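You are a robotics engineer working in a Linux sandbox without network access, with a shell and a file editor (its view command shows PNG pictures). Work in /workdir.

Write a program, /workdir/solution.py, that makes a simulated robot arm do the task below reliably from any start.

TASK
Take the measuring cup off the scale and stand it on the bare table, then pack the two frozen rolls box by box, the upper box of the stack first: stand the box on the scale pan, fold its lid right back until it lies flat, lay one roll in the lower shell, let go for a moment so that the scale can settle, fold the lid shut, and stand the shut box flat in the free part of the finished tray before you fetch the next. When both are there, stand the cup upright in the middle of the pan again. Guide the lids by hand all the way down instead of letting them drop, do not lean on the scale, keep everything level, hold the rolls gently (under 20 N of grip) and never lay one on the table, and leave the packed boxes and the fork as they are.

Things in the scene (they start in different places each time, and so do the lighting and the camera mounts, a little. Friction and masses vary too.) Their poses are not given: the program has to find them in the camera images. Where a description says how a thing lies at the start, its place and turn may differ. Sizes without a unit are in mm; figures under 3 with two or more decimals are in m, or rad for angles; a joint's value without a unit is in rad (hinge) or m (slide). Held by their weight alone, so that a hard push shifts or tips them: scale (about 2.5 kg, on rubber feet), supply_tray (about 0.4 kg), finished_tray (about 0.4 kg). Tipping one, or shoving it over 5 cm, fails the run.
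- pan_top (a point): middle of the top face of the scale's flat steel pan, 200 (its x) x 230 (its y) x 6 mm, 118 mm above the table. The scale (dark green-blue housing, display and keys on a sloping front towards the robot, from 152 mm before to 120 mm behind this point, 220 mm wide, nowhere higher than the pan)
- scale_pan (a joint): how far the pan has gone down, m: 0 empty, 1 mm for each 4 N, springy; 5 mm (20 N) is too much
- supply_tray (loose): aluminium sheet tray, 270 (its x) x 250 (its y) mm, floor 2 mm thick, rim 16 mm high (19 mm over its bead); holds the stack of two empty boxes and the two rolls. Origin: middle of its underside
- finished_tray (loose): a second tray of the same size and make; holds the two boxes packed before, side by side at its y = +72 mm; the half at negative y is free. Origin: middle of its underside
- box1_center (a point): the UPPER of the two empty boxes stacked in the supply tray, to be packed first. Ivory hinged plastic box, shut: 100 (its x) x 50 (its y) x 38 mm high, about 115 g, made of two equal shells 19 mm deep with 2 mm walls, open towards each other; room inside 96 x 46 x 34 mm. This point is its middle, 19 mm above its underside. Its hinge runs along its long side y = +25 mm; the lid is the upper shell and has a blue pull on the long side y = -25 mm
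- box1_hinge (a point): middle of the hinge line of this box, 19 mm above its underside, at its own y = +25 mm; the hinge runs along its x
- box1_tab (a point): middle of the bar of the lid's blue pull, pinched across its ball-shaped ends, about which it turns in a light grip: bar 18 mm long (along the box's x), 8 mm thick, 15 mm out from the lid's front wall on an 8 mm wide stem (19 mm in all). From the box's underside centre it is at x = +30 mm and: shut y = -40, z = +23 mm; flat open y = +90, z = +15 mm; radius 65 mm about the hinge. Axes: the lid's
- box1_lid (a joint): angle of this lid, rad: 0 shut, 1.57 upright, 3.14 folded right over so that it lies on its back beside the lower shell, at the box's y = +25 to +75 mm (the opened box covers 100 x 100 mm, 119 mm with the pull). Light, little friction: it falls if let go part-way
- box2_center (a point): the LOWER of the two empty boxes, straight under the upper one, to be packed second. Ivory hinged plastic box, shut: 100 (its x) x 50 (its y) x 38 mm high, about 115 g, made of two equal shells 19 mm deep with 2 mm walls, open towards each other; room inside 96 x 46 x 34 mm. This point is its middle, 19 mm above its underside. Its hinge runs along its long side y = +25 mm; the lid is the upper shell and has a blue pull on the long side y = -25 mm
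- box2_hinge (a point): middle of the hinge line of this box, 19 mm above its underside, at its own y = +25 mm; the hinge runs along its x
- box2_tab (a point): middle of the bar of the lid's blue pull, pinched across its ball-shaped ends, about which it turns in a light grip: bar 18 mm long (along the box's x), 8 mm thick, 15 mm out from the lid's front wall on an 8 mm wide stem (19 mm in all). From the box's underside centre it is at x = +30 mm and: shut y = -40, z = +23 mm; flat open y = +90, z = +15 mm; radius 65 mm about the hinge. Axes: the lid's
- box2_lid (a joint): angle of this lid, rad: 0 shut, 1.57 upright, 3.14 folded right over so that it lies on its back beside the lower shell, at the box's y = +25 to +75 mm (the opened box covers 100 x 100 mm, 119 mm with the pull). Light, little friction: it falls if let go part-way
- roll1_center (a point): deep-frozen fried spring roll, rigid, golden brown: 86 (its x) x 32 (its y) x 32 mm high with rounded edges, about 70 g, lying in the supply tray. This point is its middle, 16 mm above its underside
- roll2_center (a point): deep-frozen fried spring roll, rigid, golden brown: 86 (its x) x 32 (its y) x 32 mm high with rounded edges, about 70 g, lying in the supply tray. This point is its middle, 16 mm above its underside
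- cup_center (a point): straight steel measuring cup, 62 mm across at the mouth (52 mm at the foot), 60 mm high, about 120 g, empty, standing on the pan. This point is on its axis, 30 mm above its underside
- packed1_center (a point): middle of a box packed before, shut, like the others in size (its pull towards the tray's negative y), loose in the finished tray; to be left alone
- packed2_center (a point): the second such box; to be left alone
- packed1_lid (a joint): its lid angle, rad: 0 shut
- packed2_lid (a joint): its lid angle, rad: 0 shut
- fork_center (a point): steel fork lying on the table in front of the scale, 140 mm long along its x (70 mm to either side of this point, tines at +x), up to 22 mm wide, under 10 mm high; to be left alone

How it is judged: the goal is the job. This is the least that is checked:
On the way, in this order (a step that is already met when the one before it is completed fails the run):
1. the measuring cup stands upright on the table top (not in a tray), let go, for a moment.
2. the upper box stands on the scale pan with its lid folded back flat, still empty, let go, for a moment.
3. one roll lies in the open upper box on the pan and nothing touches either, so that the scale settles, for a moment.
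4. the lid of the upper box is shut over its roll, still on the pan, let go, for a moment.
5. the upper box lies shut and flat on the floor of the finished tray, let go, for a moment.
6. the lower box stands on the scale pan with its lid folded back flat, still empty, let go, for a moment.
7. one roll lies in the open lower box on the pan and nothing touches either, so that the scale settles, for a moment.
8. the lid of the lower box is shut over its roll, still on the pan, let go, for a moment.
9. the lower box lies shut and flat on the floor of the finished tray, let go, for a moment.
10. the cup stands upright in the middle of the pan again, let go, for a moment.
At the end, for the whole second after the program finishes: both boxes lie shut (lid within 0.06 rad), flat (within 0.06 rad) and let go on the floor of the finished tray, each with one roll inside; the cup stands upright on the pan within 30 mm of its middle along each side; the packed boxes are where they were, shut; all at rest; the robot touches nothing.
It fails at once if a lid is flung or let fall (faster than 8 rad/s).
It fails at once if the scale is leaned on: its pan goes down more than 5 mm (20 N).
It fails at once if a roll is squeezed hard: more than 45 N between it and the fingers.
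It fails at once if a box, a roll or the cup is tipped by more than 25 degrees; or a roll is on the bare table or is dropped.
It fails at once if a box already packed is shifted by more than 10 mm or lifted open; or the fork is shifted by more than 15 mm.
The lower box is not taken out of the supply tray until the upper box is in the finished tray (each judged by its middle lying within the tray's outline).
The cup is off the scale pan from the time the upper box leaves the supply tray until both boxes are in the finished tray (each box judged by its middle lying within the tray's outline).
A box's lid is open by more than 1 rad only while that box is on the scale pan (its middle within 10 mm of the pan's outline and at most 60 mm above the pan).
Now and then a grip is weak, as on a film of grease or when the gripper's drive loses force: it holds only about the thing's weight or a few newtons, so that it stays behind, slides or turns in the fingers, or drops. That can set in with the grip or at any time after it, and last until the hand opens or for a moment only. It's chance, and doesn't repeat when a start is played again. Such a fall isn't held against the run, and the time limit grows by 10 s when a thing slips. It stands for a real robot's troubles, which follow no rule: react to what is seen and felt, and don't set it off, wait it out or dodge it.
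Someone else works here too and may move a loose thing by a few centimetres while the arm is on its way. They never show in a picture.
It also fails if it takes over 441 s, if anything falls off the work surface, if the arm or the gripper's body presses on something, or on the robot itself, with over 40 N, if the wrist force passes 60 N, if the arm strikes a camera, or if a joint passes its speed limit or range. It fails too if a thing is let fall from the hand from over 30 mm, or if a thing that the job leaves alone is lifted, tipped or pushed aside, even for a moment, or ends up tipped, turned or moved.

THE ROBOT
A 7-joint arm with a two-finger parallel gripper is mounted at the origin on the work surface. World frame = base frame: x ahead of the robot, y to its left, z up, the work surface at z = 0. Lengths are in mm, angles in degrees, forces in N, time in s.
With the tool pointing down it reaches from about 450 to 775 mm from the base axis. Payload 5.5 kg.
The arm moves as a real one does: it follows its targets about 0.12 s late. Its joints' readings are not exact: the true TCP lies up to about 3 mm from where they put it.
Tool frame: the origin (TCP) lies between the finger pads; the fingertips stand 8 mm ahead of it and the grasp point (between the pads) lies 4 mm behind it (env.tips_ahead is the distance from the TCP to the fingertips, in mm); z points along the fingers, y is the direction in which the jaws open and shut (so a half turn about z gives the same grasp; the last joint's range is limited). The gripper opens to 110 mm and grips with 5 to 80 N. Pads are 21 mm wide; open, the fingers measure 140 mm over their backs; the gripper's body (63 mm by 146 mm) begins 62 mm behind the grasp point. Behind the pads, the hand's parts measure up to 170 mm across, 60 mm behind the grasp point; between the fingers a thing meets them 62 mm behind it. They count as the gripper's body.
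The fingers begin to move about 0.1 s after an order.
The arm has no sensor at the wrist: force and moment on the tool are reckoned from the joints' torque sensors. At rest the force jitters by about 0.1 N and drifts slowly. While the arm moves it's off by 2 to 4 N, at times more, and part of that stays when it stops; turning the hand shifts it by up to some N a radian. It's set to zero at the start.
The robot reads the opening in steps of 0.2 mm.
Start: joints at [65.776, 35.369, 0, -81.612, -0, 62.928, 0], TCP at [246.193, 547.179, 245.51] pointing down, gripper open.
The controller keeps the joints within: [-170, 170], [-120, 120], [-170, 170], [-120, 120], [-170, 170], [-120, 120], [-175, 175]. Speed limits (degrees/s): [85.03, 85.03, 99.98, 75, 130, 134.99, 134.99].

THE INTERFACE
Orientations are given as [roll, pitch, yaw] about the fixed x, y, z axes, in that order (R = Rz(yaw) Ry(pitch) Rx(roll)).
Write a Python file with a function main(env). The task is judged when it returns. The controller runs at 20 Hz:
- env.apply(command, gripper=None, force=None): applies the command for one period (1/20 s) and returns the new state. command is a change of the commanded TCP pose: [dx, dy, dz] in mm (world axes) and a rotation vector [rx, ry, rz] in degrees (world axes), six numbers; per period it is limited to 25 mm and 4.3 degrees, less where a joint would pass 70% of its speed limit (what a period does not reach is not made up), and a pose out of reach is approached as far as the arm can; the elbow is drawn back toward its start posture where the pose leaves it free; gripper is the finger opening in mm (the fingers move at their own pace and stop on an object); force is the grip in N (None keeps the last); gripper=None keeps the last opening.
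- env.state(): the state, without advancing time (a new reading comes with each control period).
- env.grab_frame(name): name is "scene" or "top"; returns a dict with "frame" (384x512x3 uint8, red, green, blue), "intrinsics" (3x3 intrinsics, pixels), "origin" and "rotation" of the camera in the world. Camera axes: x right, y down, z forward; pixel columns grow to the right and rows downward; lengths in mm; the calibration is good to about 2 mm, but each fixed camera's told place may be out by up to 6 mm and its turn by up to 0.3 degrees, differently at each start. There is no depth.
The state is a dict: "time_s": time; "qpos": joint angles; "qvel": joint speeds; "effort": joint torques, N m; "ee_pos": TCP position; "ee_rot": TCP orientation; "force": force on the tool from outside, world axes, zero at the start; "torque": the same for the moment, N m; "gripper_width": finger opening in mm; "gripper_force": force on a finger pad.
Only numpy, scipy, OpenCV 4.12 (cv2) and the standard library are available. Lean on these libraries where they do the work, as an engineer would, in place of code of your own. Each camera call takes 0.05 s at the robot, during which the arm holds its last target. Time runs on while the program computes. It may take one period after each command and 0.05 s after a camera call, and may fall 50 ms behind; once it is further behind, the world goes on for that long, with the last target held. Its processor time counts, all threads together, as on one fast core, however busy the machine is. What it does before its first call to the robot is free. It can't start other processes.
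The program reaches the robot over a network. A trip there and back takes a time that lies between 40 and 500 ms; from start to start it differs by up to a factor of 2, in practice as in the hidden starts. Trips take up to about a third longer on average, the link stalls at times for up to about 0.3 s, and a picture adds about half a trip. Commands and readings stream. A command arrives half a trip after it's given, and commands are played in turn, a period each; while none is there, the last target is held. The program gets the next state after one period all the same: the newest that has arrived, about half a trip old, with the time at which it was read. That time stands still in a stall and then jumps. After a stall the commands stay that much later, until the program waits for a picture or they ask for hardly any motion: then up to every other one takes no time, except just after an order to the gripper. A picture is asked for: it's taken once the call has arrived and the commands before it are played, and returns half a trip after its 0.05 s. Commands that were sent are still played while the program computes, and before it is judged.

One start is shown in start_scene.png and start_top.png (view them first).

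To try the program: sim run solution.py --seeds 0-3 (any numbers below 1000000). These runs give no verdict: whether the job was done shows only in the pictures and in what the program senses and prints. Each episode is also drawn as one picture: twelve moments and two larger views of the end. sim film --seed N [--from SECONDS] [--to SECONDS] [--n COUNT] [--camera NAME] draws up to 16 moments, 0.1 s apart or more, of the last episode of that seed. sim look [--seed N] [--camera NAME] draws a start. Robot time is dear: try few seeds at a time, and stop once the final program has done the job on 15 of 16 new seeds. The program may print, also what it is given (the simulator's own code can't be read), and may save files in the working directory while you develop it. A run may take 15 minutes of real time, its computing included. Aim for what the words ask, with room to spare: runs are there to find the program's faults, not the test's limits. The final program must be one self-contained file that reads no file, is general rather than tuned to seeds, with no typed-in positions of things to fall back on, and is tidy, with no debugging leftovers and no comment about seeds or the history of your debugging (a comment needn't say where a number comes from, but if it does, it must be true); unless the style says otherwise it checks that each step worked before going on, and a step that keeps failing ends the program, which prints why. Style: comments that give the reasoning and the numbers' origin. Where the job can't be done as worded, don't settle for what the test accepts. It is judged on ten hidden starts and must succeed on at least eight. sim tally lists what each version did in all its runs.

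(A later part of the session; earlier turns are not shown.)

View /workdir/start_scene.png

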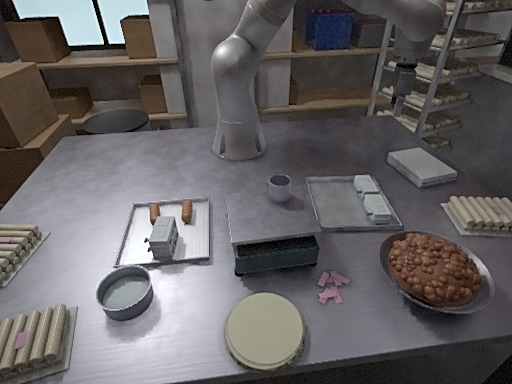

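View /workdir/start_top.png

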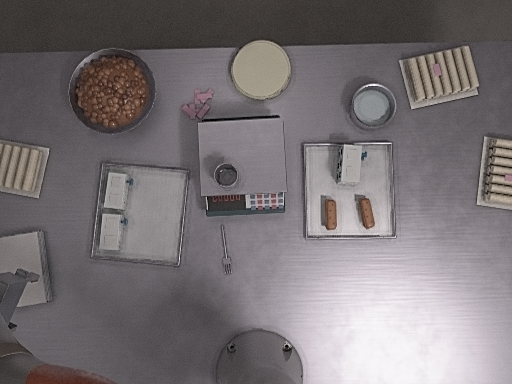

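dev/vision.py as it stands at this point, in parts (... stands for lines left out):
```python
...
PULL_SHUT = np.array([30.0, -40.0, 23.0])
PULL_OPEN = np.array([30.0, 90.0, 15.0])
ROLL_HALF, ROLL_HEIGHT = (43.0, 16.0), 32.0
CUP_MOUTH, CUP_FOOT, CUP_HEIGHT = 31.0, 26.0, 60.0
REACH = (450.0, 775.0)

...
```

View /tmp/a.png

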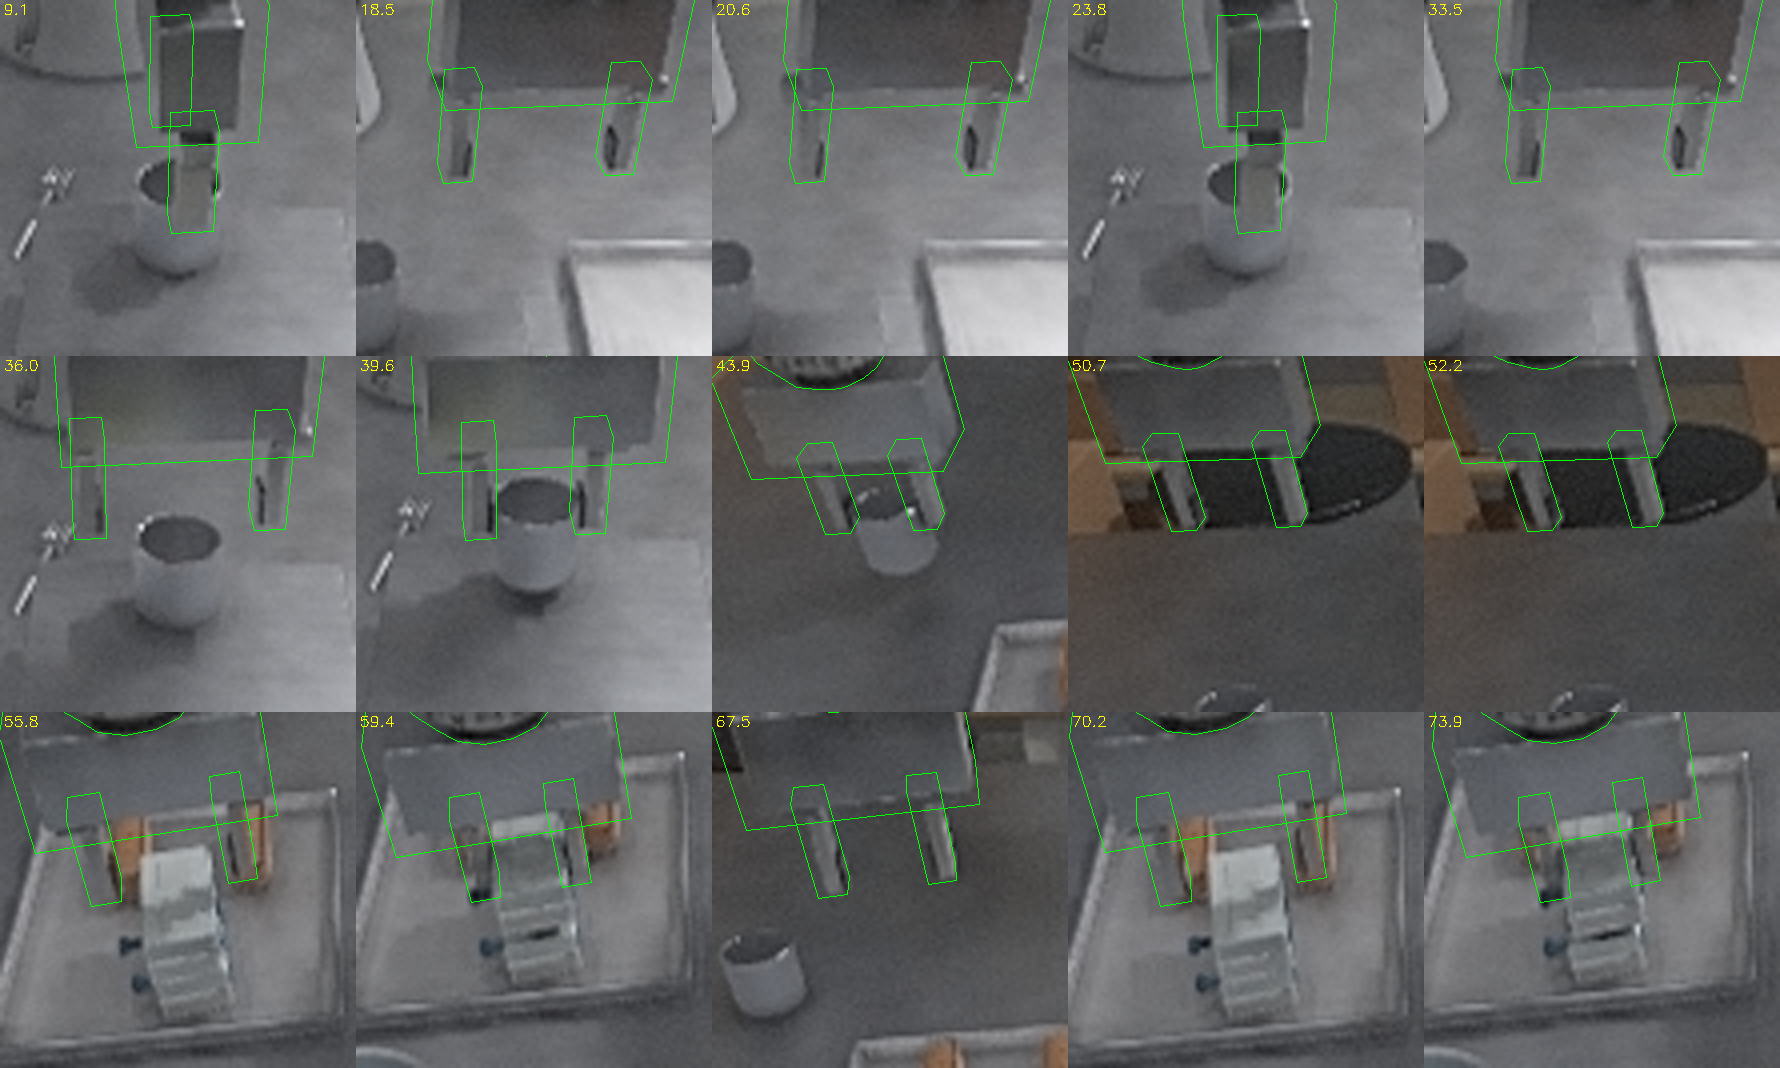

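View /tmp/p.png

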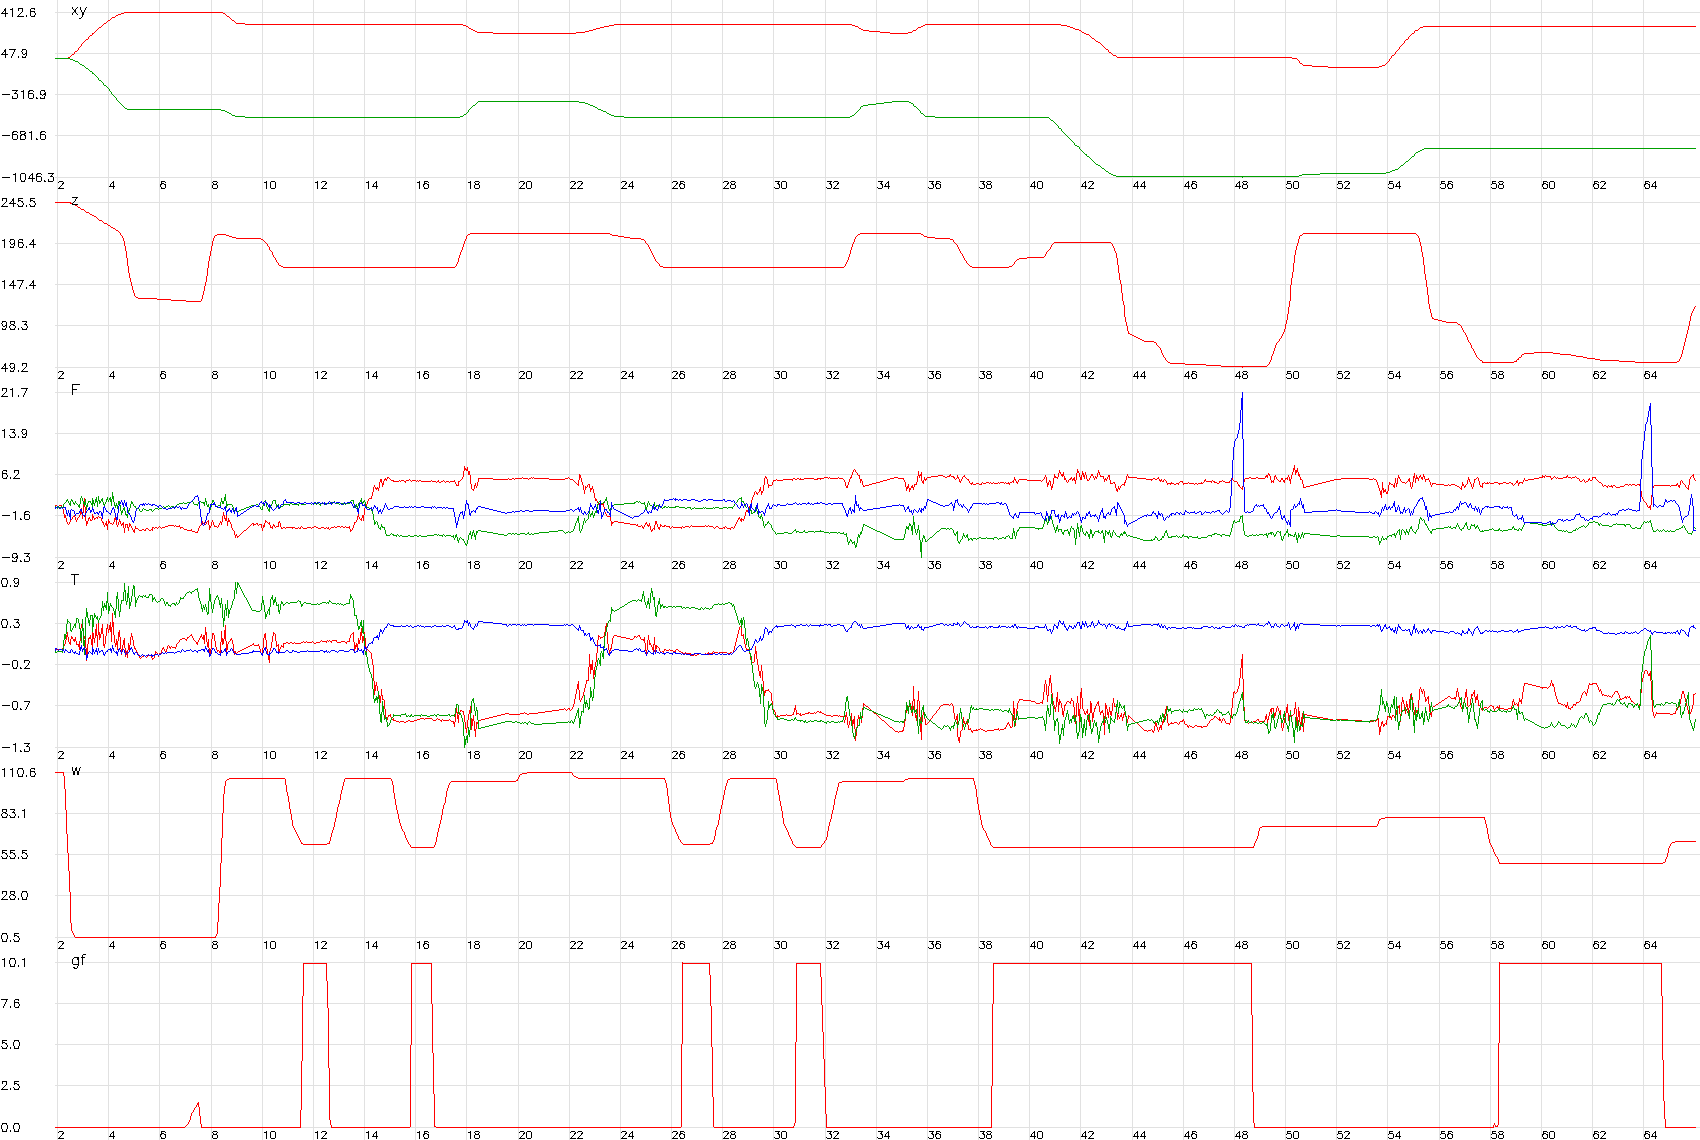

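```bash
cd /workdir; python3 - <<'E'
s=open('solution.py').read()
def rep(a,b):
    global s
    assert s.count(a)==1,a
    s=s.replace(a,b)
rep('''        self.camera = camera
        red,''','''        self.camera, self.frame = camera, frame
        red,''')
rep('''    def __init__(self, edges, spots=(), colour="blue", edge_map="grey edges", one_sided=False):
        self.edges, self.spots = edges, np.array(spots, float).reshape(-1, 3)
''','''    def __init__(self, edges, least=0.0, spots=(), colour="blue", edge_map="grey edges", one_sided=False):
        self.edges, self.spots = edges, np.array(spots, float).reshape(-1, 3)
        self.least = least  # lowest score of a thing that is really there
''')
rep('20.0), axis, "brown"','20.0), 1.3, axis, "brown"')
rep('30.0), pull_spots(PULL_SHUT','30.0), 1.6, pull_spots(PULL_SHUT')
rep('25.0), pull_spots(PULL_OPEN','25.0), 1.5, pull_spots(PULL_OPEN')
rep('20.0), one_sided=True','20.0), 1.15, one_sided=True')
rep('''def find_rectangles(''','''def rise_between(before, after, solid, lift):
    """How far a solid has risen between two views of one camera, by matching its patch of the picture."""
    zoom, margin = 3, 8  # matching thirds of pixels; the margin spans the lift, about 5 pixels
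    pixels = before.camera.project(solid)
    mask = np.zeros(before.grey.shape, np.uint8)
    cv2.fillConvexPoly(mask, np.round(hull(pixels)).astype(np.int32), 1)
    mask *= before.maps["clear"] > 0.0
    x, y, w, h = cv2.boundingRect(mask)
    if mask.sum() < 30:
        return lift  # hidden, so no evidence against it

    def cut(image, extra, how=cv2.INTER_LINEAR):
        patch = cv2.getRectSubPix(image, (w + 2 * extra, h + 2 * extra), (x + (w - 1) / 2, y + (h - 1) / 2))
        return cv2.resize(patch, None, fx=zoom, fy=zoom, interpolation=how)

    match = cv2.matchTemplate(cut(after.frame, margin), cut(before.frame, 0), cv2.TM_CCOEFF_NORMED,
                              mask=cut(mask, 0, cv2.INTER_NEAREST))
    moved = np.array(cv2.minMaxLoc(np.nan_to_num(match))[3]) / zoom - margin
    up = (before.camera.project(solid + [0.0, 0.0, lift]) - pixels).mean(0)
    return lift * moved[1] / up[1]


def find_rectangles(''')
rep('''        self.held_width = None

    @property
    def pose''','''        self.held_width = None
        self.periods = 0

    @property
    def pose''')
rep('''        self.target, self.turn = target, turn
''','''        self.target, self.turn = target, turn
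        self.periods += 1
''')
i=s.index('@dataclass');j=s.index('def main(env)')
s=s[:i]+'''@dataclass
class Thing:
    name: str
    shape: Shape
    half: tuple    # of its footprint
    height: float
    tips: float    # the fingertips' height above its underside when it is held
    play: float    # how much wider than the thing the fingers open to take it
    pose: Pose

    def solid(self, pose=None):
        if self.shape is CUP:
            points = np.concatenate([circle(CUP_FOOT, 0.0), circle(CUP_MOUTH, CUP_HEIGHT)])
        elif self.shape is OPEN_BOX:
            points = block((50.0, 50.0), 0.0, SHELL_DEPTH) + [0.0, HINGE[1], 0.0]
        else:
            points = block(self.half, 0.0, self.height)
        if self.shape is SHUT_BOX:
            points = np.concatenate([points, corners((PULL_LENGTH / 2, 4.0)) + PULL_SHUT])
        return (pose or self.pose).world(points)

    @property
    def hover_z(self):
        """Fingertip height that just clears it, and a box that may stand beside it."""
        return self.pose.z + max(self.height, BOX_HEIGHT) + 14.0


def new_cup(pose):
    # Held near the mouth, it hangs plumb however the grip turns.
    return Thing("cup", CUP, (CUP_MOUTH, CUP_MOUTH), CUP_HEIGHT, CUP_HEIGHT - 22.0, 44.0, pose._replace(yaw=0.0))


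def new_box(name, pose):
    # The pads must bear on the lower shell: held by its lid alone, the box would fall open.
    return Thing(name, SHUT_BOX, BOX_HALF, BOX_HEIGHT, 5.0, 34.0, pose)


def new_roll(pose):
    # There is no room for fingers inside the shell, so they must end just above its rim.
    return Thing("roll", ROLL, ROLL_HALF, ROLL_HEIGHT, SHELL_DEPTH - WALL + 2.0, 30.0, pose)


TRIES = 5
FREE_HEIGHT = PAN_Z + CUP_HEIGHT + 20.0  # the empty hand clears all that can stand on the pan
GRIP = 8.0  # over four times the heaviest thing's weight, yet gentle on a roll
TEST_LIFT = 18.0  # about five pixels in the scene camera
PULL_GRIP = 5.0  # the lightest grip, so that the pull turns in it
PULL_DEPTH = 6.0  # of the fingertips below the bar: their corners, 12 mm from it, then miss the lid, 15 mm from it


class Job:
    def __init__(self, env):
        self.env, self.arm = env, Arm(env)
        shots = [env.grab_frame(name) for name in ("top", "scene")]
        self.cameras = dict(zip(("top", "scene"), map(Camera, shots)))
        self.calibration = Calibration(list(self.cameras.values()))
        self.held = None  # the thing in the hand, and the hand's pose in its frame
        self.lost_at = []  # where the hand was when the last try lost its load
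        self.last_look = (None, None)
        self.survey([View(camera, shot["frame"]) for camera, shot in zip(self.cameras.values(), shots)])

    def say(self, text):
        print("%5.1f s  %s" % (self.arm.state["time_s"], text))

    # ----- what is where -----

    def survey(self, views):
        """Find everything in the first pictures and bring the two cameras into agreement."""
        top, scene = views

        def in_each(shape, guess):
            pose = fit(shape, [top], guess, 4.0, 1.0)[0]
            return pose, fit(shape, [scene], pose, 18.0, 0.0)[0]

        def pan_evidence(poses):
            # A tray's corner can pass for the pan, but it has no dark housing under its far edge.
            rear = np.column_stack([np.full(9, SCALE_BACK), np.linspace(-80.0, 80.0, 9), np.full(9, -PAN_Z / 2)])
            face = np.column_stack([grid(80.0, 20.0), np.zeros(81)])
            housing, steel = (np.median(scene.sample(scene.grey, poses[1].world(p))) + 1.0 for p in (rear, face))
            edges = sum(PAN.score(view, pose, View.NO_SHIFT)[0] for view, pose in zip(views, poses))
            return edges + np.clip(2.0 * np.log(steel / housing), 0.0, 1.0)

        pan = max((in_each(PAN, p) for p in find_rectangles(top, PAN_HALF, PAN_Z, 5)), key=pan_evidence)
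        trays = []
        for rough in find_rectangles(top, TRAY_HALF, TRAY.height, 6):
            if len(trays) < 2 and all(rough.distance(other[0]) > 220.0 for other in [pan, *trays]):
                trays.append(in_each(TRAY, rough._replace(z=0.0)))
        rolls = find_rolls(top)
        trays.sort(key=lambda t: sum(t[0].covers(r, TRAY_HALF) for r in rolls))
        rolls = [r for r in rolls if trays and trays[-1][0].covers(r, TRAY_HALF)]
        if len(trays) < 2 or len(rolls) != 2:
            raise Failure("cannot find the two trays and the two rolls")

        # Thick, shiny rims give only a rough agreement, but enough to look for the rest in both views.
        self.calibration.tie(pan, PAN.height, 5.0)
        for tray in trays:
            self.calibration.tie(tray, TRAY.height, 8.0)
        self.calibration.solve()
        self.pan = fit(PAN, views, pan[0], 10.0, 1.0)[0]
        self.finished, self.supply = (fit(TRAY, [top], t[0], 10.0, 1.0)[0] for t in trays)
        self.rolls = [new_roll(fit(ROLL, [top], r, 10.0, 2.0)[0]) for r in rolls]

        def find(name, shape, guess, reach, turn):
            pose, score = fit(shape, views, guess, reach, turn)
            if score < 0.8 * shape.least:  # the cameras do not quite agree yet
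                raise Failure("cannot find the %s" % name)
            self.tie(shape, pose, views)
            return pose

        self.cup = new_cup(find("cup", CUP, self.pan, PAN_HALF[0], 0.0))
        stack = find("empty boxes", SHUT_BOX, self.supply.shifted(z=TRAY_FLOOR + BOX_HEIGHT), 100.0, 30.0)
        self.boxes = [new_box("upper box", stack), new_box("lower box", stack.shifted(z=-BOX_HEIGHT))]
        # Two 100 mm boxes end to end in a 270 mm tray lie within 25 mm of x = +-60.
        self.packed = [new_box("packed box", find("packed boxes", SHUT_BOX, self.finished.shifted(x, PACKED_Y, TRAY_FLOOR), 25.0, 10.0))
                       for x in (-60.0, 60.0)]
        self.recalibrate()

    @property
    def things(self):
        return [self.cup, *self.boxes, *self.packed, *self.rolls]

    def tie(self, shape, pose, views):
        self.calibration.tie([fit(shape, [view], pose, 7.0, 2.0)[0] for view in views], shape.height, 1.0)

    def recalibrate(self):
        """Correct the cameras, and carry every known pose along with the top camera's correction."""
        top = self.cameras["top"]
        before = copy.copy(top)
        self.calibration.solve()

        def carried(pose):
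            return Pose(*top.on_plane(before.project(pose[:3]), pose.z), pose.yaw)

        self.pan, self.supply, self.finished = map(carried, (self.pan, self.supply, self.finished))
        for thing in self.things:
            thing.pose = carried(thing.pose)

    def learn_from(self, thing, hand, views):
        """A thing the hand has just set down lies midway between the jaws: a mark for both cameras.

        Tells whether it was seen there; more than the cameras' worst error means that it has moved.
        """
        seen = [fit(thing.shape, [view], thing.pose, 7.0, 0.0 if thing.shape is CUP else 2.0) for view in views]
        self.say("   anchor %s" % [(np.round(hand.local(p[:3])[:2], 1), round(s, 2)) for p, s in seen])
        if any(abs(hand.local(pose[:3])[1]) > 13.0 or score < thing.shape.least for pose, score in seen):
            return False
        for view, (pose, _) in zip(views, seen):
            self.calibration.anchor(view.camera, pose, thing.shape.height, hand, hand.rotation[:2, 1], 0.4)
        self.calibration.tie([pose for pose, _ in seen], thing.shape.height, 0.7)
        self.recalibrate()
        thing.pose = self.spot(thing, views, thing.pose, 2.5, 1.0)[0]
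        return True

    @property
    def scale_solid(self):
        return self.pan.world(block(PAN_HALF, -PAN_Z, 0.0))

    def is_clear(self, solids, but):
        """Whether upright solids keep off the scale, the trays' rims and all things but one."""
        rims = [tray.world(np.concatenate([block((2.0, 2.0), 0.0, TRAY_RIM) + end for end in side]))
                for tray in (self.supply, self.finished) for side in pieces(corners(TRAY_HALF), 300.0)]
        others = [self.scale_solid, *rims, *(thing.solid() for thing in self.things if thing is not but)]
        return not any(solid[:, 2].min() < other[:, 2].max() and overlap(solid, other)
                       for solid in solids for other in others)

    def bare_spot(self, top):
        """The emptiest bit of table in reach, clear of the trays, the scale and the fork's place before it."""
        taken = [hull(t.world(corners(TRAY_HALF))) for t in (self.supply, self.finished)]
        taken.append(hull(self.pan.world(corners((300.0, 170.0)) - [180.0, 0.0, 0.0])))
        clutter = np.linalg.norm(cv2.GaussianBlur(top.maps["grey edges"], (0, 0), 1.0), axis=2)
        patch = np.pad(grid(80.0, 4.0), ((0, 0), (0, 1)))
        options = []
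        for radius in (480.0, 520.0, 560.0):
            for angle in np.radians(np.arange(-72.0, 73.0, 3.0)):
                spot = Pose(radius * np.cos(angle), radius * np.sin(angle), 0.0, 0.0)
                points = spot.world(patch)
                if min(gap(t, [spot]) for t in taken) > 100.0 and top.sample(top.maps["clear"], points).min() > 0.99:
                    # Among equally bare spots, one near the supply tray saves the arm a trip.
                    options.append((top.sample(clutter, points).max() + spot.distance(self.supply) / 200.0, spot))
        if not options:
            raise Failure("no bare table for the cup")
        return min(options)[1]

    # ----- looking -----

    def look(self, *names):
        """Pictures, blank where the arm is."""
        self.arm.wait(0.25)  # the arm follows 0.12 s late
        solids = self.arm.solids(self.arm.target)
        return [View(self.cameras[name], self.env.grab_frame(name)["frame"]).without(*solids) for name in names]

    def stand_back(self, *places, radius=90.0):
        """Swing the arm just far enough for the top camera to see round the places; both cameras' views."""
        top, here = self.cameras["top"], self.arm.target
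        regions = [top.project(p.world(circle(radius, 20.0))) for p in places]
        bearing = np.degrees(np.arctan2(here.y, here.x))
        options = [Pose(500.0 * np.cos(np.radians(a)), 500.0 * np.sin(np.radians(a)), FREE_HEIGHT, here.yaw)
                   for a in sorted(np.arange(-80.0, 81.0, 5.0), key=lambda a: abs(a - bearing))]
        for pose in (here, *options):
            if not any(overlap(top.project(solid), region) for solid in self.arm.solids(pose) for region in regions):
                break
        if pose is not here:
            self.arm.travel(pose, FREE_HEIGHT)
        if self.last_look[0] != self.arm.periods:
            views = self.look("top", "scene")
            self.last_look = (self.arm.periods, views)
        return self.last_look[1]

    def spot(self, thing, views, guess, reach, turn):
        """Fit a thing, allowing for the scale and the boxes, which hide what is lower down behind them."""
        if guess.z < PAN_Z - 10.0:
            solids = [self.scale_solid] + [box.solid() for box in self.boxes if thing.shape is ROLL]
            views = [view.without(*solids) for view in views]
        return fit(thing.shape, views, guess, reach, 0.0 if thing.shape is CUP else turn)

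    def still_there(self, thing, view):
        """Whether one view bears out a thing's pose: no place nearby fits clearly better."""
        near, near_score = self.spot(thing, [view], thing.pose, 2.5, 2.0)
        best, best_score = self.spot(thing, [view], thing.pose, 50.0, 15.0)
        self.say("   there? %s near %s %.2f best %s %.2f seen %.2f" % (thing.name, np.round(np.subtract(near, thing.pose), 1), near_score, np.round(np.subtract(best, thing.pose), 1), best_score, thing.shape.share_seen(view, thing.pose)))
        if best.distance(thing.pose) < 8.0:
            return True
        return near_score > best_score - 0.2 and near_score > 0.6 * thing.shape.least

    def locate(self, thing, *also_in_view):
        """Look from a distance for a thing: about its last place or, failing that, where it may have fallen."""
        near = [thing.pose, *self.lost_at]
        views = self.stand_back(*near, *also_in_view)
        pose, score = self.spot(thing, views, thing.pose, 55.0, 25.0)
        if self.lost_at or score < thing.shape.least:
            twins = [t.solid() for t in self.things if t is not thing and t.shape is thing.shape]
            rest = [view.without(*twins) for view in views]
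            levels = [TRAY_FLOOR, PAN_Z] + ([TRAY_FLOOR + BOX_HEIGHT, PAN_Z + SHELL_DEPTH] if thing.shape is ROLL else [])
            fits = [self.spot(thing, rest, near[-1]._replace(z=z, yaw=thing.pose.yaw), 110.0, 50.0) for z in levels]
            pose, score = max([(pose, score + 0.1), *fits], key=lambda f: f[1])
        self.say("   locate %s %s %.2f was %s" % (thing.name, pose, score, thing.pose))
        if score < thing.shape.least:
            raise Mishap("cannot see the %s standing level anywhere near" % thing.name)
        thing.pose, self.lost_at = pose._replace(z=self.floor_under(pose, thing)), []
        return views

    def floor_under(self, pose, thing):
        """Pictures cannot tell a 2 mm floor from what it stands on, but the place can."""
        if pose.z <= TRAY_FLOOR:
            return TRAY_FLOOR if any(t.covers(pose, TRAY_HALF) for t in (self.supply, self.finished)) else 0.0
        if pose.z == PAN_Z and thing.shape is ROLL and any(
                b.shape is OPEN_BOX and b.pose.shifted(y=HINGE[1]).covers(pose, (50.0, 50.0)) for b in self.boxes):
            return PAN_Z + WALL
        return pose.z

    def read_lid(self, box, *also_in_view):
        """Look from a distance at the box on the pan: its pose, and whether it is open or shut."""
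        views = self.stand_back(box.pose.shifted(y=HINGE[1]), *also_in_view, radius=95.0)
        fits = {shape: fit(shape, views, box.pose, 55.0, 25.0) for shape in (SHUT_BOX, OPEN_BOX)}
        self.say("   lid %s was %s" % (["%s %.2f" % f for f in fits.values()], box.pose))
        shape = max(fits, key=lambda s: fits[s][1] - s.least)
        if fits[shape][1] < shape.least:
            raise Mishap("cannot make out the box on the pan")
        box.shape, box.pose = shape, fits[shape][0]
        return views

    # ----- handling -----

    def attempt(self, title, action, *args):
        """Run a step until it has worked; each step starts with a fresh look."""
        arm = self.arm
        for _ in range(TRIES):
            try:
                action(*args)
                return self.say(title)
            except Mishap as mishap:
                self.say("(%s) %s" % (title, mishap))
            if self.held and arm.held_width:  # still in the hand: back to where it came from
                try:
                    self.carry(self.held[0].pose)
                    self.set_down(self.held[0].pose)
                except Mishap as mishap:
                    self.say("(%s) %s" % (title, mishap))
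            if self.held:
                self.held, self.lost_at = None, [arm.pose._replace(z=PAN_Z / 2)]
            arm.release(12.0)
            arm.move(arm.target._replace(z=max(arm.target.z, FREE_HEIGHT)), speed=150.0)
        raise Failure("'%s' failed %d times" % (title, TRIES))

    def approach(self, thing, grasp, opening, tight=False):
        """Hover just above a thing, make sure that nobody has moved it, and go down round it."""
        arm = self.arm
        arm.set_opening(opening)
        arm.travel(grasp._replace(z=thing.hover_z), FREE_HEIGHT)
        if not self.still_there(thing, *self.look("scene")):
            supposed = thing.pose
            if thing.shape is OPEN_BOX:
                self.read_lid(thing)
            else:
                self.locate(thing)
            if thing.pose.distance(supposed) > 4.0 or abs(thing.pose.yaw - supposed.yaw) > 4.0:
                raise Mishap("the %s has moved" % thing.name)
            arm.travel(grasp._replace(z=thing.hover_z), FREE_HEIGHT)
        if not tight:
            arm.move(grasp, speed=80.0, ramp=0.3)
        elif arm.feel_down(grasp.z, 1.2 if thing.pose.z < PAN_Z else 2.5, lambda: arm.pad_force > 0.3):
            raise Mishap("no room for the fingers beside the %s" % thing.name)

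    def pick(self, thing, turns=(0.0, 90.0)):
        """Take a thing across its width or, if the hand has no room there, across its length."""
        arm, options = self.arm, []
        for turn in turns:
            hold = Pose(0.0, 0.0, thing.tips, -turn if thing.pose.yaw + turn > 110.0 else turn)
            grasp, width = thing.pose.shifted(*hold), 2.0 * thing.half[0 if turn else 1]
            body = grasp.world(block(np.add(BODY_HALF, 5.0), FINGER_LENGTH - 5.0, 160.0))
            for play in (thing.play, 14.0):
                opening = min(width + play, 110.0)
                if self.is_clear([body], thing):
                    tight = not self.is_clear(arm.fingers(grasp, opening, 3.0), thing)
                    options.append((tight, hold, grasp, width, opening))
        if not options:
            raise Failure("the %s lies too close to the scale for the hand" % thing.name)
        tight, hold, grasp, width, opening = min(options, key=lambda option: option[0])
        self.approach(thing, grasp, opening, tight)
        arm.grip(width, GRIP)
        self.say("   grip %.1f %.1f %s %s" % (self.arm.width, self.arm.pad_force, hold, opening))
        self.held = (thing, hold)

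        # The force reading is too rough to weigh 1 N, so see whether the thing comes along.
        before, = self.look("scene")
        arm.move(grasp.shifted(z=TEST_LIFT), speed=40.0, ramp=0.3)
        if thing.pose.z < PAN_Z:
            before = before.without(self.scale_solid)
        rise = rise_between(before, *self.look("scene"), thing.solid(), TEST_LIFT)
        self.say("   rise %.1f" % rise)
        if rise < TEST_LIFT - 5.0:
            self.set_down(thing.pose, TEST_LIFT)
            raise Mishap("the %s slid in the fingers" % thing.name)

    def carry(self, place, clearance=25.0):
        """Bring what is held to just above a place, passing 25 mm over the pan and an open box on it."""
        thing, hold = self.held
        height = PAN_Z + 25.0 + hold.z + (SHELL_DEPTH if thing.shape is ROLL else 0.0)
        self.arm.travel(place.shifted(*hold).shifted(z=clearance), height, 250.0)

    def set_down(self, place, above=14.0):
        """Lower what is held until it lands, let go and rise clear; returns the hand's pose at the place.

        The last `above` mm are done by feel, in case the thing has slid down in the fingers.
        """
        (thing, hold), arm = self.held, self.arm
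        hand = place.shifted(*hold)
        arm.move(hand.shifted(z=above), speed=80.0, ramp=0.3)
        arm.settle()
        history = [arm.push]

        def touched():
            # The force wanders by about 0.7 N in a slow descent, so compare with its recent level.
            history.append(arm.push)
            return min(history[-2:]) > np.median(history[-30:-2] or history[:1]) + 2.2

        # The springy pan gives 4 N for each mm of lead; on the table the arm itself gives 27.
        coarse, fine = (2.5, 0.8) if place.z >= PAN_Z else (2.0, 0.45)
        landed = arm.feel_down(hand.z + 1.5, coarse, touched) or arm.feel_down(hand.z - 3.0, fine, touched)
        self.say("   lower %s %.1f push %.1f" % (landed, arm.pose.z - hand.z, arm.push - np.median(history)))
        arm.step(hand._replace(z=arm.pose.z + 0.3))
        thing.pose, self.held = place, None
        arm.release(12.0)
        arm.move(hand._replace(z=thing.hover_z), speed=120.0, ramp=0.3)
        return hand

    def swing_lid(self, box):
        """Pinch the pull by its ball ends and lead it half a turn round the hinge, from rest to rest.

        The hand does not turn (the pull turns between the pads), so the path depends on nothing
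        but the box's heading and ends exactly where the lid comes to lie.
        """
        arm = self.arm
        pull, sense = (PULL_SHUT, -1.0) if box.shape is SHUT_BOX else (PULL_OPEN, 1.0)
        angles = sense * np.pi * (0.5 - 0.5 * np.cos(np.linspace(0.0, np.pi, 100)))  # 5 s, at most 1 rad/s
        points = HINGE + Rotation.from_rotvec(np.outer(angles, [1.0, 0.0, 0.0])).apply(pull - HINGE)
        path = [box.pose.shifted(*point, 90.0).shifted(z=-PULL_DEPTH) for point in points]
        self.approach(box, path[0], PULL_LENGTH + 24.0)
        arm.grip(PULL_LENGTH, PULL_GRIP)
        self.say("   grip %.1f %.1f" % (self.arm.width, self.arm.pad_force))
        for pose in path:
            arm.step(pose)
        arm.wait(0.3)
        self.look("scene")
        arm.release(14.0)
        self.look("scene")
        arm.move(arm.target._replace(z=box.hover_z), speed=120.0, ramp=0.3)

    # ----- the steps -----

    def gauge_height(self):
        """Touch the pan lightly, away from the cup, to learn the error of the reported height."""
        arm = self.arm
        spot = max((self.pan.shifted(x, y) for x, y, _ in corners((55.0, 70.0))), key=self.cup.pose.distance)
        arm.set_opening(0.0)
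        arm.travel(spot._replace(z=PAN_Z + 5.0, yaw=90.0), FREE_HEIGHT)
        arm.settle()
        if not arm.feel_down(PAN_Z - 5.0, 1.0, lambda: arm.pad_force > 0.2):
            raise Mishap("no pan under the fingers")
        error = arm.pose.z + 2.0 * arm.pad_force / PAN_STIFFNESS - PAN_Z  # each finger bears half
        self.say("   z error %.2f" % error)
        arm.tcp_above_tips += error
        arm.target = arm.target.shifted(z=-error)
        arm.move(arm.target._replace(z=FREE_HEIGHT))

    def gauge_cameras(self):
        """Lift the cup with the jaws along x and put it back, so that its x is known in the arm's terms.

        Squeezing alone would not centre it (it tilts rather than slides). The first box does the same for y.
        """
        if self.lost_at:
            self.locate(self.cup)
        self.pick(self.cup, turns=(90.0,))
        hand = self.set_down(self.cup.pose, 4.0)
        views = self.locate(self.cup, self.supply)
        if not self.learn_from(self.cup, hand, views):
            raise Mishap("the cup is not where the hand left it")
        self.cup_spot = self.bare_spot(views[0])

    def move_cup(self, to_pan):
        cup, place = self.cup, self.pan if to_pan else self.cup_spot

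        def arrived():
            self.locate(cup, *([] if to_pan else [self.supply]))
            return abs(cup.pose.z - place.z) < 1.0 and cup.pose.distance(place) < (12.0 if to_pan else 45.0)

        if not arrived():
            self.pick(cup)
            self.carry(place)
            self.set_down(place)
            if not arrived():
                raise Mishap("the cup stands off its place")

    def box_to_pan(self, box):
        place = self.pan.shifted(y=-HINGE[1])  # the opened box is then in the middle
        self.locate(box)
        if box is self.boxes[0] and box.pose.z > BOX_HEIGHT and box.pose.z < PAN_Z:
            self.boxes[1].pose = box.pose.shifted(z=-BOX_HEIGHT)
        if box.pose.z < PAN_Z or not place.covers(box.pose, (35.0, 35.0)):
            self.pick(box)
            self.carry(place)
            hand = self.set_down(place)
            self.learn_from(box, hand, self.locate(box))
        if box.pose.z < PAN_Z or not place.covers(box.pose, (35.0, 35.0)):
            raise Mishap("the box stands off its place")

    def set_lid(self, box, shape, *next_places):
        self.read_lid(box)
        if box.shape is not shape:
            self.swing_lid(box)
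            self.read_lid(box, *next_places)
        if box.shape is not shape:
            raise Mishap("the lid has not followed the hand")

    def roll_is_in(self, roll, box):
        """The shell leaves a roll 5 mm of play lengthwise and 7 sideways; one on the rim lies further out."""
        views = self.read_lid(box)
        pose, score = fit(ROLL, views[:1], box.pose.shifted(z=WALL), 20.0, 20.0)
        x, y, _ = box.pose.local(pose[:3])
        skew = (ROLL_HALF[0] - ROLL.ROUNDING) * np.sin(np.radians(pose.yaw - box.pose.yaw))
        self.say("   roll in box %.1f %.1f skew %.1f score %.2f" % (x, y, skew, score))
        if score > ROLL.least:
            roll.pose = pose
        return score > ROLL.least and abs(x) < 7.0 and abs(y) + abs(skew) < 9.5

    def lay_roll(self, roll, box):
        self.set_lid(box, OPEN_BOX)
        if self.roll_is_in(roll, box):
            self.lost_at = []
            return
        self.locate(roll)
        self.pick(roll)
        for _ in range(2):
            # A millimetre towards the hinge keeps it clear of the lid's front wall as that swings down.
            place = box.pose.shifted(y=1.0, z=WALL)
            self.carry(place, 42.0)
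            if self.still_there(box, self.look("scene")[0].without(roll.solid(place.shifted(z=42.0)))):
                break
            self.read_lid(box)
        place = box.pose.shifted(y=1.0, z=WALL)
        self.carry(place, 42.0) if self.arm.target.distance(place) > 0.1 else None
        self.set_down(place, SHELL_DEPTH)
        if not self.roll_is_in(roll, box):  # looking takes seconds, and the scale settles meanwhile
            raise Mishap("the roll does not lie in the shell")

    def free_slot(self, box):
        """A place in the finished tray's free half with room for the box and the opening fingers."""
        side = 1.0 if box is self.boxes[0] else -1.0
        offsets = sorted(grid(30.0, 5.0), key=np.linalg.norm)
        for x, y in [(s * 62.0 + dx, -45.0 + dy) for s in (side, -side) for dx, dy in offsets]:
            place = self.finished.shifted(x, y, TRAY_FLOOR)
            hand = place.shifted(z=box.tips)
            room = [place.world(block(np.add(BOX_HALF, 8.0), 1.0, BOX_HEIGHT)), box.solid(place),
                    hand.world(block(np.add(BODY_HALF, 8.0), FINGER_LENGTH, 160.0)), *self.arm.fingers(hand, 62.0, 8.0)]
            if self.arm.reaches(hand) and self.is_clear(room, box):
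                return place
        raise Failure("no room in the finished tray")

    def locate_finished(self, box):
        """Look for what lies in the finished tray; the packed boxes mark it better than its shiny rim does."""
        inside = [t for t in (*self.packed, *self.boxes) if t is not box and self.finished.covers(t.pose, TRAY_HALF)]
        for thing in inside:
            self.locate(thing, self.finished)
        first, second = (p.pose for p in self.packed)
        yaw = fit(TRAY, self.last_look[1][:1], self.finished, 50.0, 10.0)[0].yaw
        self.finished = Pose(*(first.xy + second.xy) / 2.0, 0.0, yaw).shifted(y=-PACKED_Y)
        return inside

    def box_to_tray(self, box):
        def arrived():
            self.locate(box, self.finished)
            inside = [self.finished.local(p)[:2] for p in box.solid()]
            return box.pose.z == TRAY_FLOOR and np.all(np.abs(inside) < TRAY_HALF)

        if arrived():
            return
        neighbours = self.locate_finished(box)
        self.pick(box)
        place = self.free_slot(box)
        self.carry(place, 45.0)
        view = self.look("scene")[0].without(box.solid(place.shifted(z=45.0)))
        if not all([self.still_there(thing, view) for thing in neighbours]):
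            self.locate_finished(box)
            place = self.free_slot(box)
            self.carry(place)
        self.set_down(place)
        if not arrived():
            raise Mishap("the box does not stand in the finished tray")

    def run(self):
        self.attempt("height gauged", self.gauge_height)
        self.attempt("cameras gauged", self.gauge_cameras)
        self.attempt("cup on the table", self.move_cup, False)
        for box, roll in zip(self.boxes, list(self.rolls)):
            self.attempt("%s on the pan" % box.name, self.box_to_pan, box)
            self.attempt("lid open", self.set_lid, box, OPEN_BOX, self.supply)
            self.attempt("roll in the box", self.lay_roll, roll, box)
            self.rolls.remove(roll)
            self.attempt("lid shut", self.set_lid, box, SHUT_BOX, self.finished)
            self.attempt("%s in the finished tray" % box.name, self.box_to_tray, box)
        self.attempt("cup on the pan", self.move_cup, True)


'''+s[j:]
rep('CUP_MOUTH, CUP_HEIGHT = 31.0, 60.0','CUP_MOUTH, CUP_FOOT, CUP_HEIGHT = 31.0, 26.0, 60.0')
rep('@dataclass\n','@dataclass(eq=False)\n')
open('solution.py','w').write(s)
E
python3 dev/t3.py | head -8; sh dev/go.sh 0
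```

```text
1.1 (646.2, 17.1, 118.0; 6.7 deg) (647.6, 14.9, 118.0; 0.0 deg) (554.0, -351.2, 40.0; -8.8 deg) [[-58.0, 89.0], [56.0, 90.0]] [[-61.0, 53.0], [-56.0, -49.0]]
     [ 1.  -0.4 -0.6  0.3  0.7  0.1 -1.2  0.3]
1.0 (595.6, 32.0, 118.0; -6.7 deg) (547.2, 28.4, 118.0; 0.0 deg) (531.1, -247.9, 40.0; 10.5 deg) [[-62.0, 71.0], [54.0, 68.0]] [[-63.0, 56.0], [-60.0, -43.0]]
     [ 0.2 -0.2 -0.2  0.4 -0.3 -0.6  0.7  0.5]
1.1 (688.9, -15.1, 118.0; -5.6 deg) (662.6, 24.8, 118.0; 0.0 deg) (573.8, -335.1, 40.0; 4.4 deg) [[-67.0, 73.0], [52.0, 73.0]] [[-52.0, -56.0], [-56.0, 53.0]]
     [ 0.2  0.4  0.  -0.6  1.1  0.2 -0.7 -0. ]
1.1 (655.9, -1.7, 118.0; -5.9 deg) (666.0, -3.4, 118.0; 0.0 deg) (561.3, -309.2, 40.0; 7.2 deg) [[-54.0, 71.0], [63.0, 72.0]] [[-67.0, -51.0], [-62.0, 54.0]]
     [ 0.8 -0.3 -0.8  0.4  0.7  0.6 -0.7 -0.6]
seed 0: ran (273.28 s, 10.68 s of it while the program computed)
  peaks (forces smoothed over 0.04 s; joint_speed as a share of its limit): {'wrist_N': 11.28, 'joint_speed': 0.59}
  printed:
      7.1 s     z error 1.69
      7.8 s  height gauged
      9.0 s     there? cup near [1.4 1.9 0.  0. ] 2.62 best [1.4 1.9 0.  0. ] 2.62 seen 0.47
     11.5 s     grip 62.7 8.0 (0.0, 0.0, 38.0; 90.0 deg) 106.0
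     13.3 s     rise 14.0
     17.1 s     lower True -0.6 push 3.3
     19.8 s     locate cup (547.3, 28.3, 118.0; 0.0 deg) 1.84 was (547.3, 28.5, 118.0; 0.0 deg)
     19.8 s     anchor [(array([-0.3, -0.3]), 1.6), (array([0.6, 0.6]), 2.08)]
     19.8 s  cameras gauged
     19.8 s     locate cup (547.5, 28.4, 118.0; 0.0 deg) 1.84 was (547.5, 28.4, 118.0; 0.0 deg)
     22.6 s     there? cup near [0.8 0.8 0.  0. ] 2.29 best [0.8 0.8 0.  0. ] 2.29 seen 1.00
     25.5 s     grip 60.3 8.0 (0.0, 0.0, 38.0; 0.0 deg) 106.0
     27.5 s     rise 16.3
     38.8 s     lower True 0.0 push 3.9
     41.5 s     locate cup (255.1, -495.1, 0.0; 0.0 deg) 1.66 was (254.2, -499.0, 0.0; 0.0 deg)
     41.5 s  cup on the table
     41.5 s     locate upper box (532.3, -246.3, 40.0; 9.9 deg) 2.92 was (531.2, -247.4, 40.0; 10.8 deg)
     44.9 s     there? upper box near [-0.8 -0.3  0.   0. ] 2.90 best [-0.8 -0.3  0.   0. ] 2.90 seen 1.00
     47.6 s     grip 49.9 8.0 (0.0, 0.0, 5.0; 0.0 deg) 84.0
     49.3 s     rise 19.7
     56.7 s     lower True -0.1 push 2.6
     59.7 s     locate upper box (592.9, 7.5, 118.0; -5.8 deg) 2.96 was (592.6, 7.5, 118.0; -6.7 deg)
     59.7 s     anchor [(array([0.2, 0.9]), 3.03), (array([ 1.2, -0.7]), 2.92)]
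     59.7 s  upper box on the pan
     59.7 s     lid ['(593.0, 7.2, 118.0; -6.1 deg) 2.97', '(596.3, 7.0, 118.0; -7.9 deg) 1.25'] was (593.0, 7.2, 118.0; -6.1 deg)
     63.2 s     there? upper box near [0.8 0.  0.  0. ] 3.03 best [0.8 0.  0.  0. ] 3.03 seen 0.70
     65.5 s     grip 16.9 5.0
     75.3 s     lid ['(595.7, 54.7, 118.0; -5.5 deg) 1.58', '(593.0, 6.4, 118.0; -6.5 deg) 2.96'] was (593.0, 7.2, 118.0; -6.1 deg)
     75.3 s  lid open
     75.3 s     lid ['(591.0, 6.1, 118.0; -6.2 deg) 1.59', '(593.0, 6.4, 118.0; -6.5 deg) 2.96'] was (593.0, 6.4, 118.0; -6.5 deg)
     75.3 s     lid ['(591.0, 6.1, 118.0; -6.2 deg) 1.59', '(593.0, 6.4, 118.0; -6.5 deg) 2.96'] was (593.0, 6.4, 118.0; -6.5 deg)
     75.3 s     roll in box 13.8 -13.3 skew 0.6 score 0.06
     75.3 s     locate roll (404.8, -214.0, 2.0; 5.9 deg) 2.54 was (405.9, -214.8, 2.0; 5.9 deg)
     79.7 s     there? roll near [-3.6  0.8  0.  -0.3] 2.55 best [-3.6  0.8  0.  -0.3] 2.55 seen 1.00
     82.3 s     grip 31.9 8.0 (0.0, 0.0, 19.0; 0.0 deg) 62.0
     83.8 s  (roll in the box) it slipped out of the fingers at (404.8, -213.9, 30.3; 5.9 deg)
     86.2 s     lid ['(590.5, 5.8, 118.0; -5.9 deg) 1.82', '(592.7, 6.4, 118.0; -7.0 deg) 3.47'] was (593.0, 6.4, 118.0; -6.5 deg)
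     86.2 s     lid ['(590.5, 5.8, 118.0; -5.9 deg) 1.82', '(592.7, 6.4, 118.0; -7.0 deg) 3.47'] was (592.7, 6.4, 118.0; -7.0 deg)
     86.2 s     roll in box 14.2 -13.4 skew 1.1 score 0.11
     88.7 s     locate roll (404.3, -211.5, 2.0; 6.6 deg) 2.58 was (404.8, -214.0, 2.0; 5.9 deg)
     96.2 s     there? roll near [-3.6  0.8  0.  -0.7] 2.55 best [-3.6  0.8  0.  -0.7] 2.55 seen 1.00
     98.6 s     grip 31.9 8.0 (0.0, 0.0, 19.0; 0.0 deg) 62.0
    100.4 s     rise 15.9
    103.2 s     there? upper box near [0.  0.6 0.  0. ] 3.34 best [0.  0.6 0.  0. ] 3.34 seen 0.79
    110.0 s     lower True -0.3 push 3.8
    112.7 s     lid ['(590.7, 8.9, 118.0; -5.9 deg) 1.83', '(593.0, 6.4, 118.0; -7.0 deg) 3.18'] was (592.7, 6.4, 118.0; -7.0 deg)
    112.7 s     roll in box 1.8 1.3 skew 0.2 score 2.50
    112.7 s  roll in the box
    112.7 s     lid ['(590.7, 8.9, 118.0; -5.9 deg) 1.83', '(593.0, 6.4, 118.0; -7.0 deg) 3.18'] was (593.0, 6.4, 118.0; -7.0 deg)
    116.1 s     there? upper box near [ 2.2  0.8  0.  -1.2] 2.53 best [ 2.2  0.8  0.  -1.2] 2.53 seen 0.89
    118.7 s     grip 16.9 5.0
    128.2 s     lid ['(592.4, 7.5, 118.0; -6.1 deg) 3.43', '(596.6, 7.0, 118.0; -8.2 deg) 1.32'] was (593.0, 6.4, 118.0; -7.0 deg)
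    128.2 s  lid shut
    130.1 s     locate upper box (592.4, 8.1, 118.0; -5.9 deg) 3.42 was (592.4, 7.5, 118.0; -6.1 deg)
    130.1 s     locate packed box (418.4, 444.6, 2.0; -8.2 deg) 2.81 was (416.2, 446.2, 2.0; -7.7 deg)
    130.1 s     locate packed box (533.6, 429.6, 2.0; -6.5 deg) 2.95 was (531.4, 431.6, 2.0; -6.8 deg)
    133.4 s     there? upper box near [ 1.1 -0.8  0.  -0.6] 3.20 best [ 1.1 -0.8  0.  -0.6] 3.20 seen 1.00
    136.1 s     grip 50.1 7.9 (0.0, 0.0, 5.0; 0.0 deg) 84.0
    137.9 s     rise 15.1
    140.7 s     there? packed box near [-1.4  5.3  0.  -3.1] 0.68 best [21.1 12.2  0.  -5.1] 2.26 seen 0.02
    140.7 s     there? packed box near [-0.6 -0.3  0.   0. ] 2.99 best [-0.6 -0.3  0.   0. ] 2.99 seen 1.00
    143.2 s     locate packed box (418.7, 444.6, 2.0; -8.2 deg) 2.89 was (418.4, 444.6, 2.0; -8.2 deg)
    143.2 s     locate packed box (533.6, 429.6, 2.0; -7.1 deg) 3.12 was (533.6, 429.6, 2.0; -6.5 deg)
    150.4 s     lower True 1.9 push 10.7
    153.8 s     locate upper box (522.6, 311.3, 2.0; -6.1 deg) 2.62 was (522.3, 313.0, 2.0; -7.5 deg)
    153.8 s  upper box in the finished tray
    153.8 s     locate lower box (532.1, -246.5, 2.0; 11.9 deg) 2.80 was (532.1, -246.8, 2.0; 9.9 deg)
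    158.4 s     there? lower box near [-1.4  0.   0.  -0.3] 2.89 best [-1.4  0.   0.  -0.3] 2.89 seen 1.00
    161.2 s     grip 50.1 8.0 (0.0, 0.0, 5.0; 0.0 deg) 84.0
    162.9 s     rise 16.6
    170.4 s     lower True -0.1 push 2.5
    173.4 s     locate lower box (592.4, 7.0, 118.0; -6.7 deg) 2.98 was (592.7, 7.0, 118.0; -6.7 deg)
    173.4 s     anchor [(array([-0.6, -0.1]), 3.04), (array([ 0.9, -0.2]), 2.94)]
    173.4 s  lower box on the pan
    173.4 s     lid ['(592.6, 7.0, 118.0; -6.7 deg) 2.98', '(596.7, 5.9, 118.0; -8.1 deg) 1.27'] was (592.6, 7.0, 118.0; -6.7 deg)
    176.8 s     there? lower box near [1.1 0.3 0.  0.6] 3.08 best [1.1 0.3 0.  0.6] 3.08 seen 0.67
    179.2 s     grip 16.9 5.0
    188.9 s     lid ['(595.9, 54.5, 118.0; -6.7 deg) 1.60', '(592.6, 6.4, 118.0; -7.6 deg) 2.97'] was (592.6, 7.0, 118.0; -6.7 deg)
    188.9 s  lid open
    188.9 s     lid ['(590.3, 5.9, 118.0; -6.7 deg) 1.57', '(592.6, 6.4, 118.0; -7.6 deg) 2.97'] was (592.6, 6.4, 118.0; -7.6 deg)
    188.9 s     lid ['(590.3, 5.9, 118.0; -6.7 deg) 1.57', '(592.6, 6.4, 118.0; -7.6 deg) 2.97'] was (592.6, 6.4, 118.0; -7.6 deg)
    188.9 s     roll in box 13.9 -13.6 skew 1.9 score 0.05
    188.9 s     locate roll (412.6, -312.4, 2.0; 8.1 deg) 2.53 was (413.7, -313.2, 2.0; 7.1 deg)
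    193.6 s     there? roll near [-3.6  0.3  0.   1. ] 2.59 best [-3.6  0.3  0.   1. ] 2.59 seen 1.00
    196.1 s     grip 31.9 8.0 (0.0, 0.0, 19.0; 0.0 deg) 62.0
    198.0 s     rise 17.2
    201.2 s     there? lower box near [-0.3 -0.3  0.   0. ] 3.46 best [-0.3 -0.3  0.   0. ] 3.46 seen 0.80
    208.1 s     lower True -0.0 push 2.3
    210.9 s     lid ['(590.3, 8.6, 118.0; -6.4 deg) 1.81', '(592.3, 6.1, 118.0; -7.6 deg) 3.20'] was (592.6, 6.4, 118.0; -7.6 deg)
    210.9 s     roll in box 2.3 1.7 skew 0.4 score 2.49
    210.9 s  roll in the box
    210.9 s     lid ['(590.3, 8.6, 118.0; -6.4 deg) 1.81', '(592.3, 6.1, 118.0; -7.6 deg) 3.20'] was (592.3, 6.1, 118.0; -7.6 deg)
    214.2 s     there? lower box near [ 1.4  0.3  0.  -1.6] 2.72 best [ 1.4  0.3  0.  -1.6] 2.72 seen 0.83
    216.7 s     grip 16.9 5.0
    226.2 s     lid ['(590.9, 7.3, 118.0; -7.3 deg) 3.39', '(595.6, 6.7, 118.0; -9.2 deg) 1.33'] was (592.3, 6.1, 118.0; -7.6 deg)
    226.2 s  lid shut
    228.2 s     locate lower box (591.5, 7.3, 118.0; -7.0 deg) 3.40 was (590.9, 7.3, 118.0; -7.3 deg)
    228.2 s     locate packed box (418.8, 444.9, 2.0; -8.0 deg) 2.83 was (418.8, 444.6, 2.0; -8.2 deg)
    228.2 s     locate packed box (533.7, 429.7, 2.0; -7.1 deg) 2.99 was (533.7, 429.7, 2.0; -7.1 deg)
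    228.2 s     locate upper box (522.4, 311.4, 2.0; -6.7 deg) 2.35 was (522.7, 311.4, 2.0; -6.1 deg)
    231.7 s     there? lower box near [0. 0. 0. 0.] 3.13 best [0. 0. 0. 0.] 3.13 seen 1.00
    234.3 s     grip 50.1 8.0 (0.0, 0.0, 5.0; 0.0 deg) 84.0
    236.1 s     rise 18.6
    239.2 s     there? packed box near [ 0.  -0.3  0.  -0.3] 2.79 best [ 0.  -0.3  0.  -0.3] 2.79 seen 1.00
    239.2 s     there? packed box near [-0.6 -0.3  0.   0.6] 3.02 best [-0.6 -0.3  0.   0.6] 3.02 seen 1.00
    239.2 s     there? upper box near [ 1.7  1.1  0.  -1.7] 2.63 best [ 1.7  1.1  0.  -1.7] 2.63 seen 1.00
    246.1 s     lower True -0.1 push 4.6
    249.2 s     locate lower box (401.7, 328.1, 2.0; -6.8 deg) 2.60 was (399.8, 329.2, 2.0; -7.3 deg)
    249.2 s  lower box in the finished tray
    249.2 s     locate cup (254.4, -496.3, 0.0; 0.0 deg) 1.78 was (254.7, -495.2, 0.0; 0.0 deg)
    254.9 s     there? cup near [0.8 5.  0.  0. ] 1.57 best [0.8 5.  0.  0. ] 1.57 seen 1.00
    257.5 s     grip 60.3 8.0 (0.0, 0.0, 38.0; 0.0 deg) 106.0
    259.3 s     rise 16.2
    268.0 s     lower True 0.1 push 2.9
    270.6 s     locate cup (595.8, 31.5, 118.0; -6.7 deg) 1.88 was (595.8, 31.8, 118.0; -6.7 deg)
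    270.6 s  cup on the pan
    log r88360009
seed 0 drawn, picture: /workdir/pics/film_19_0.png
1 run
```

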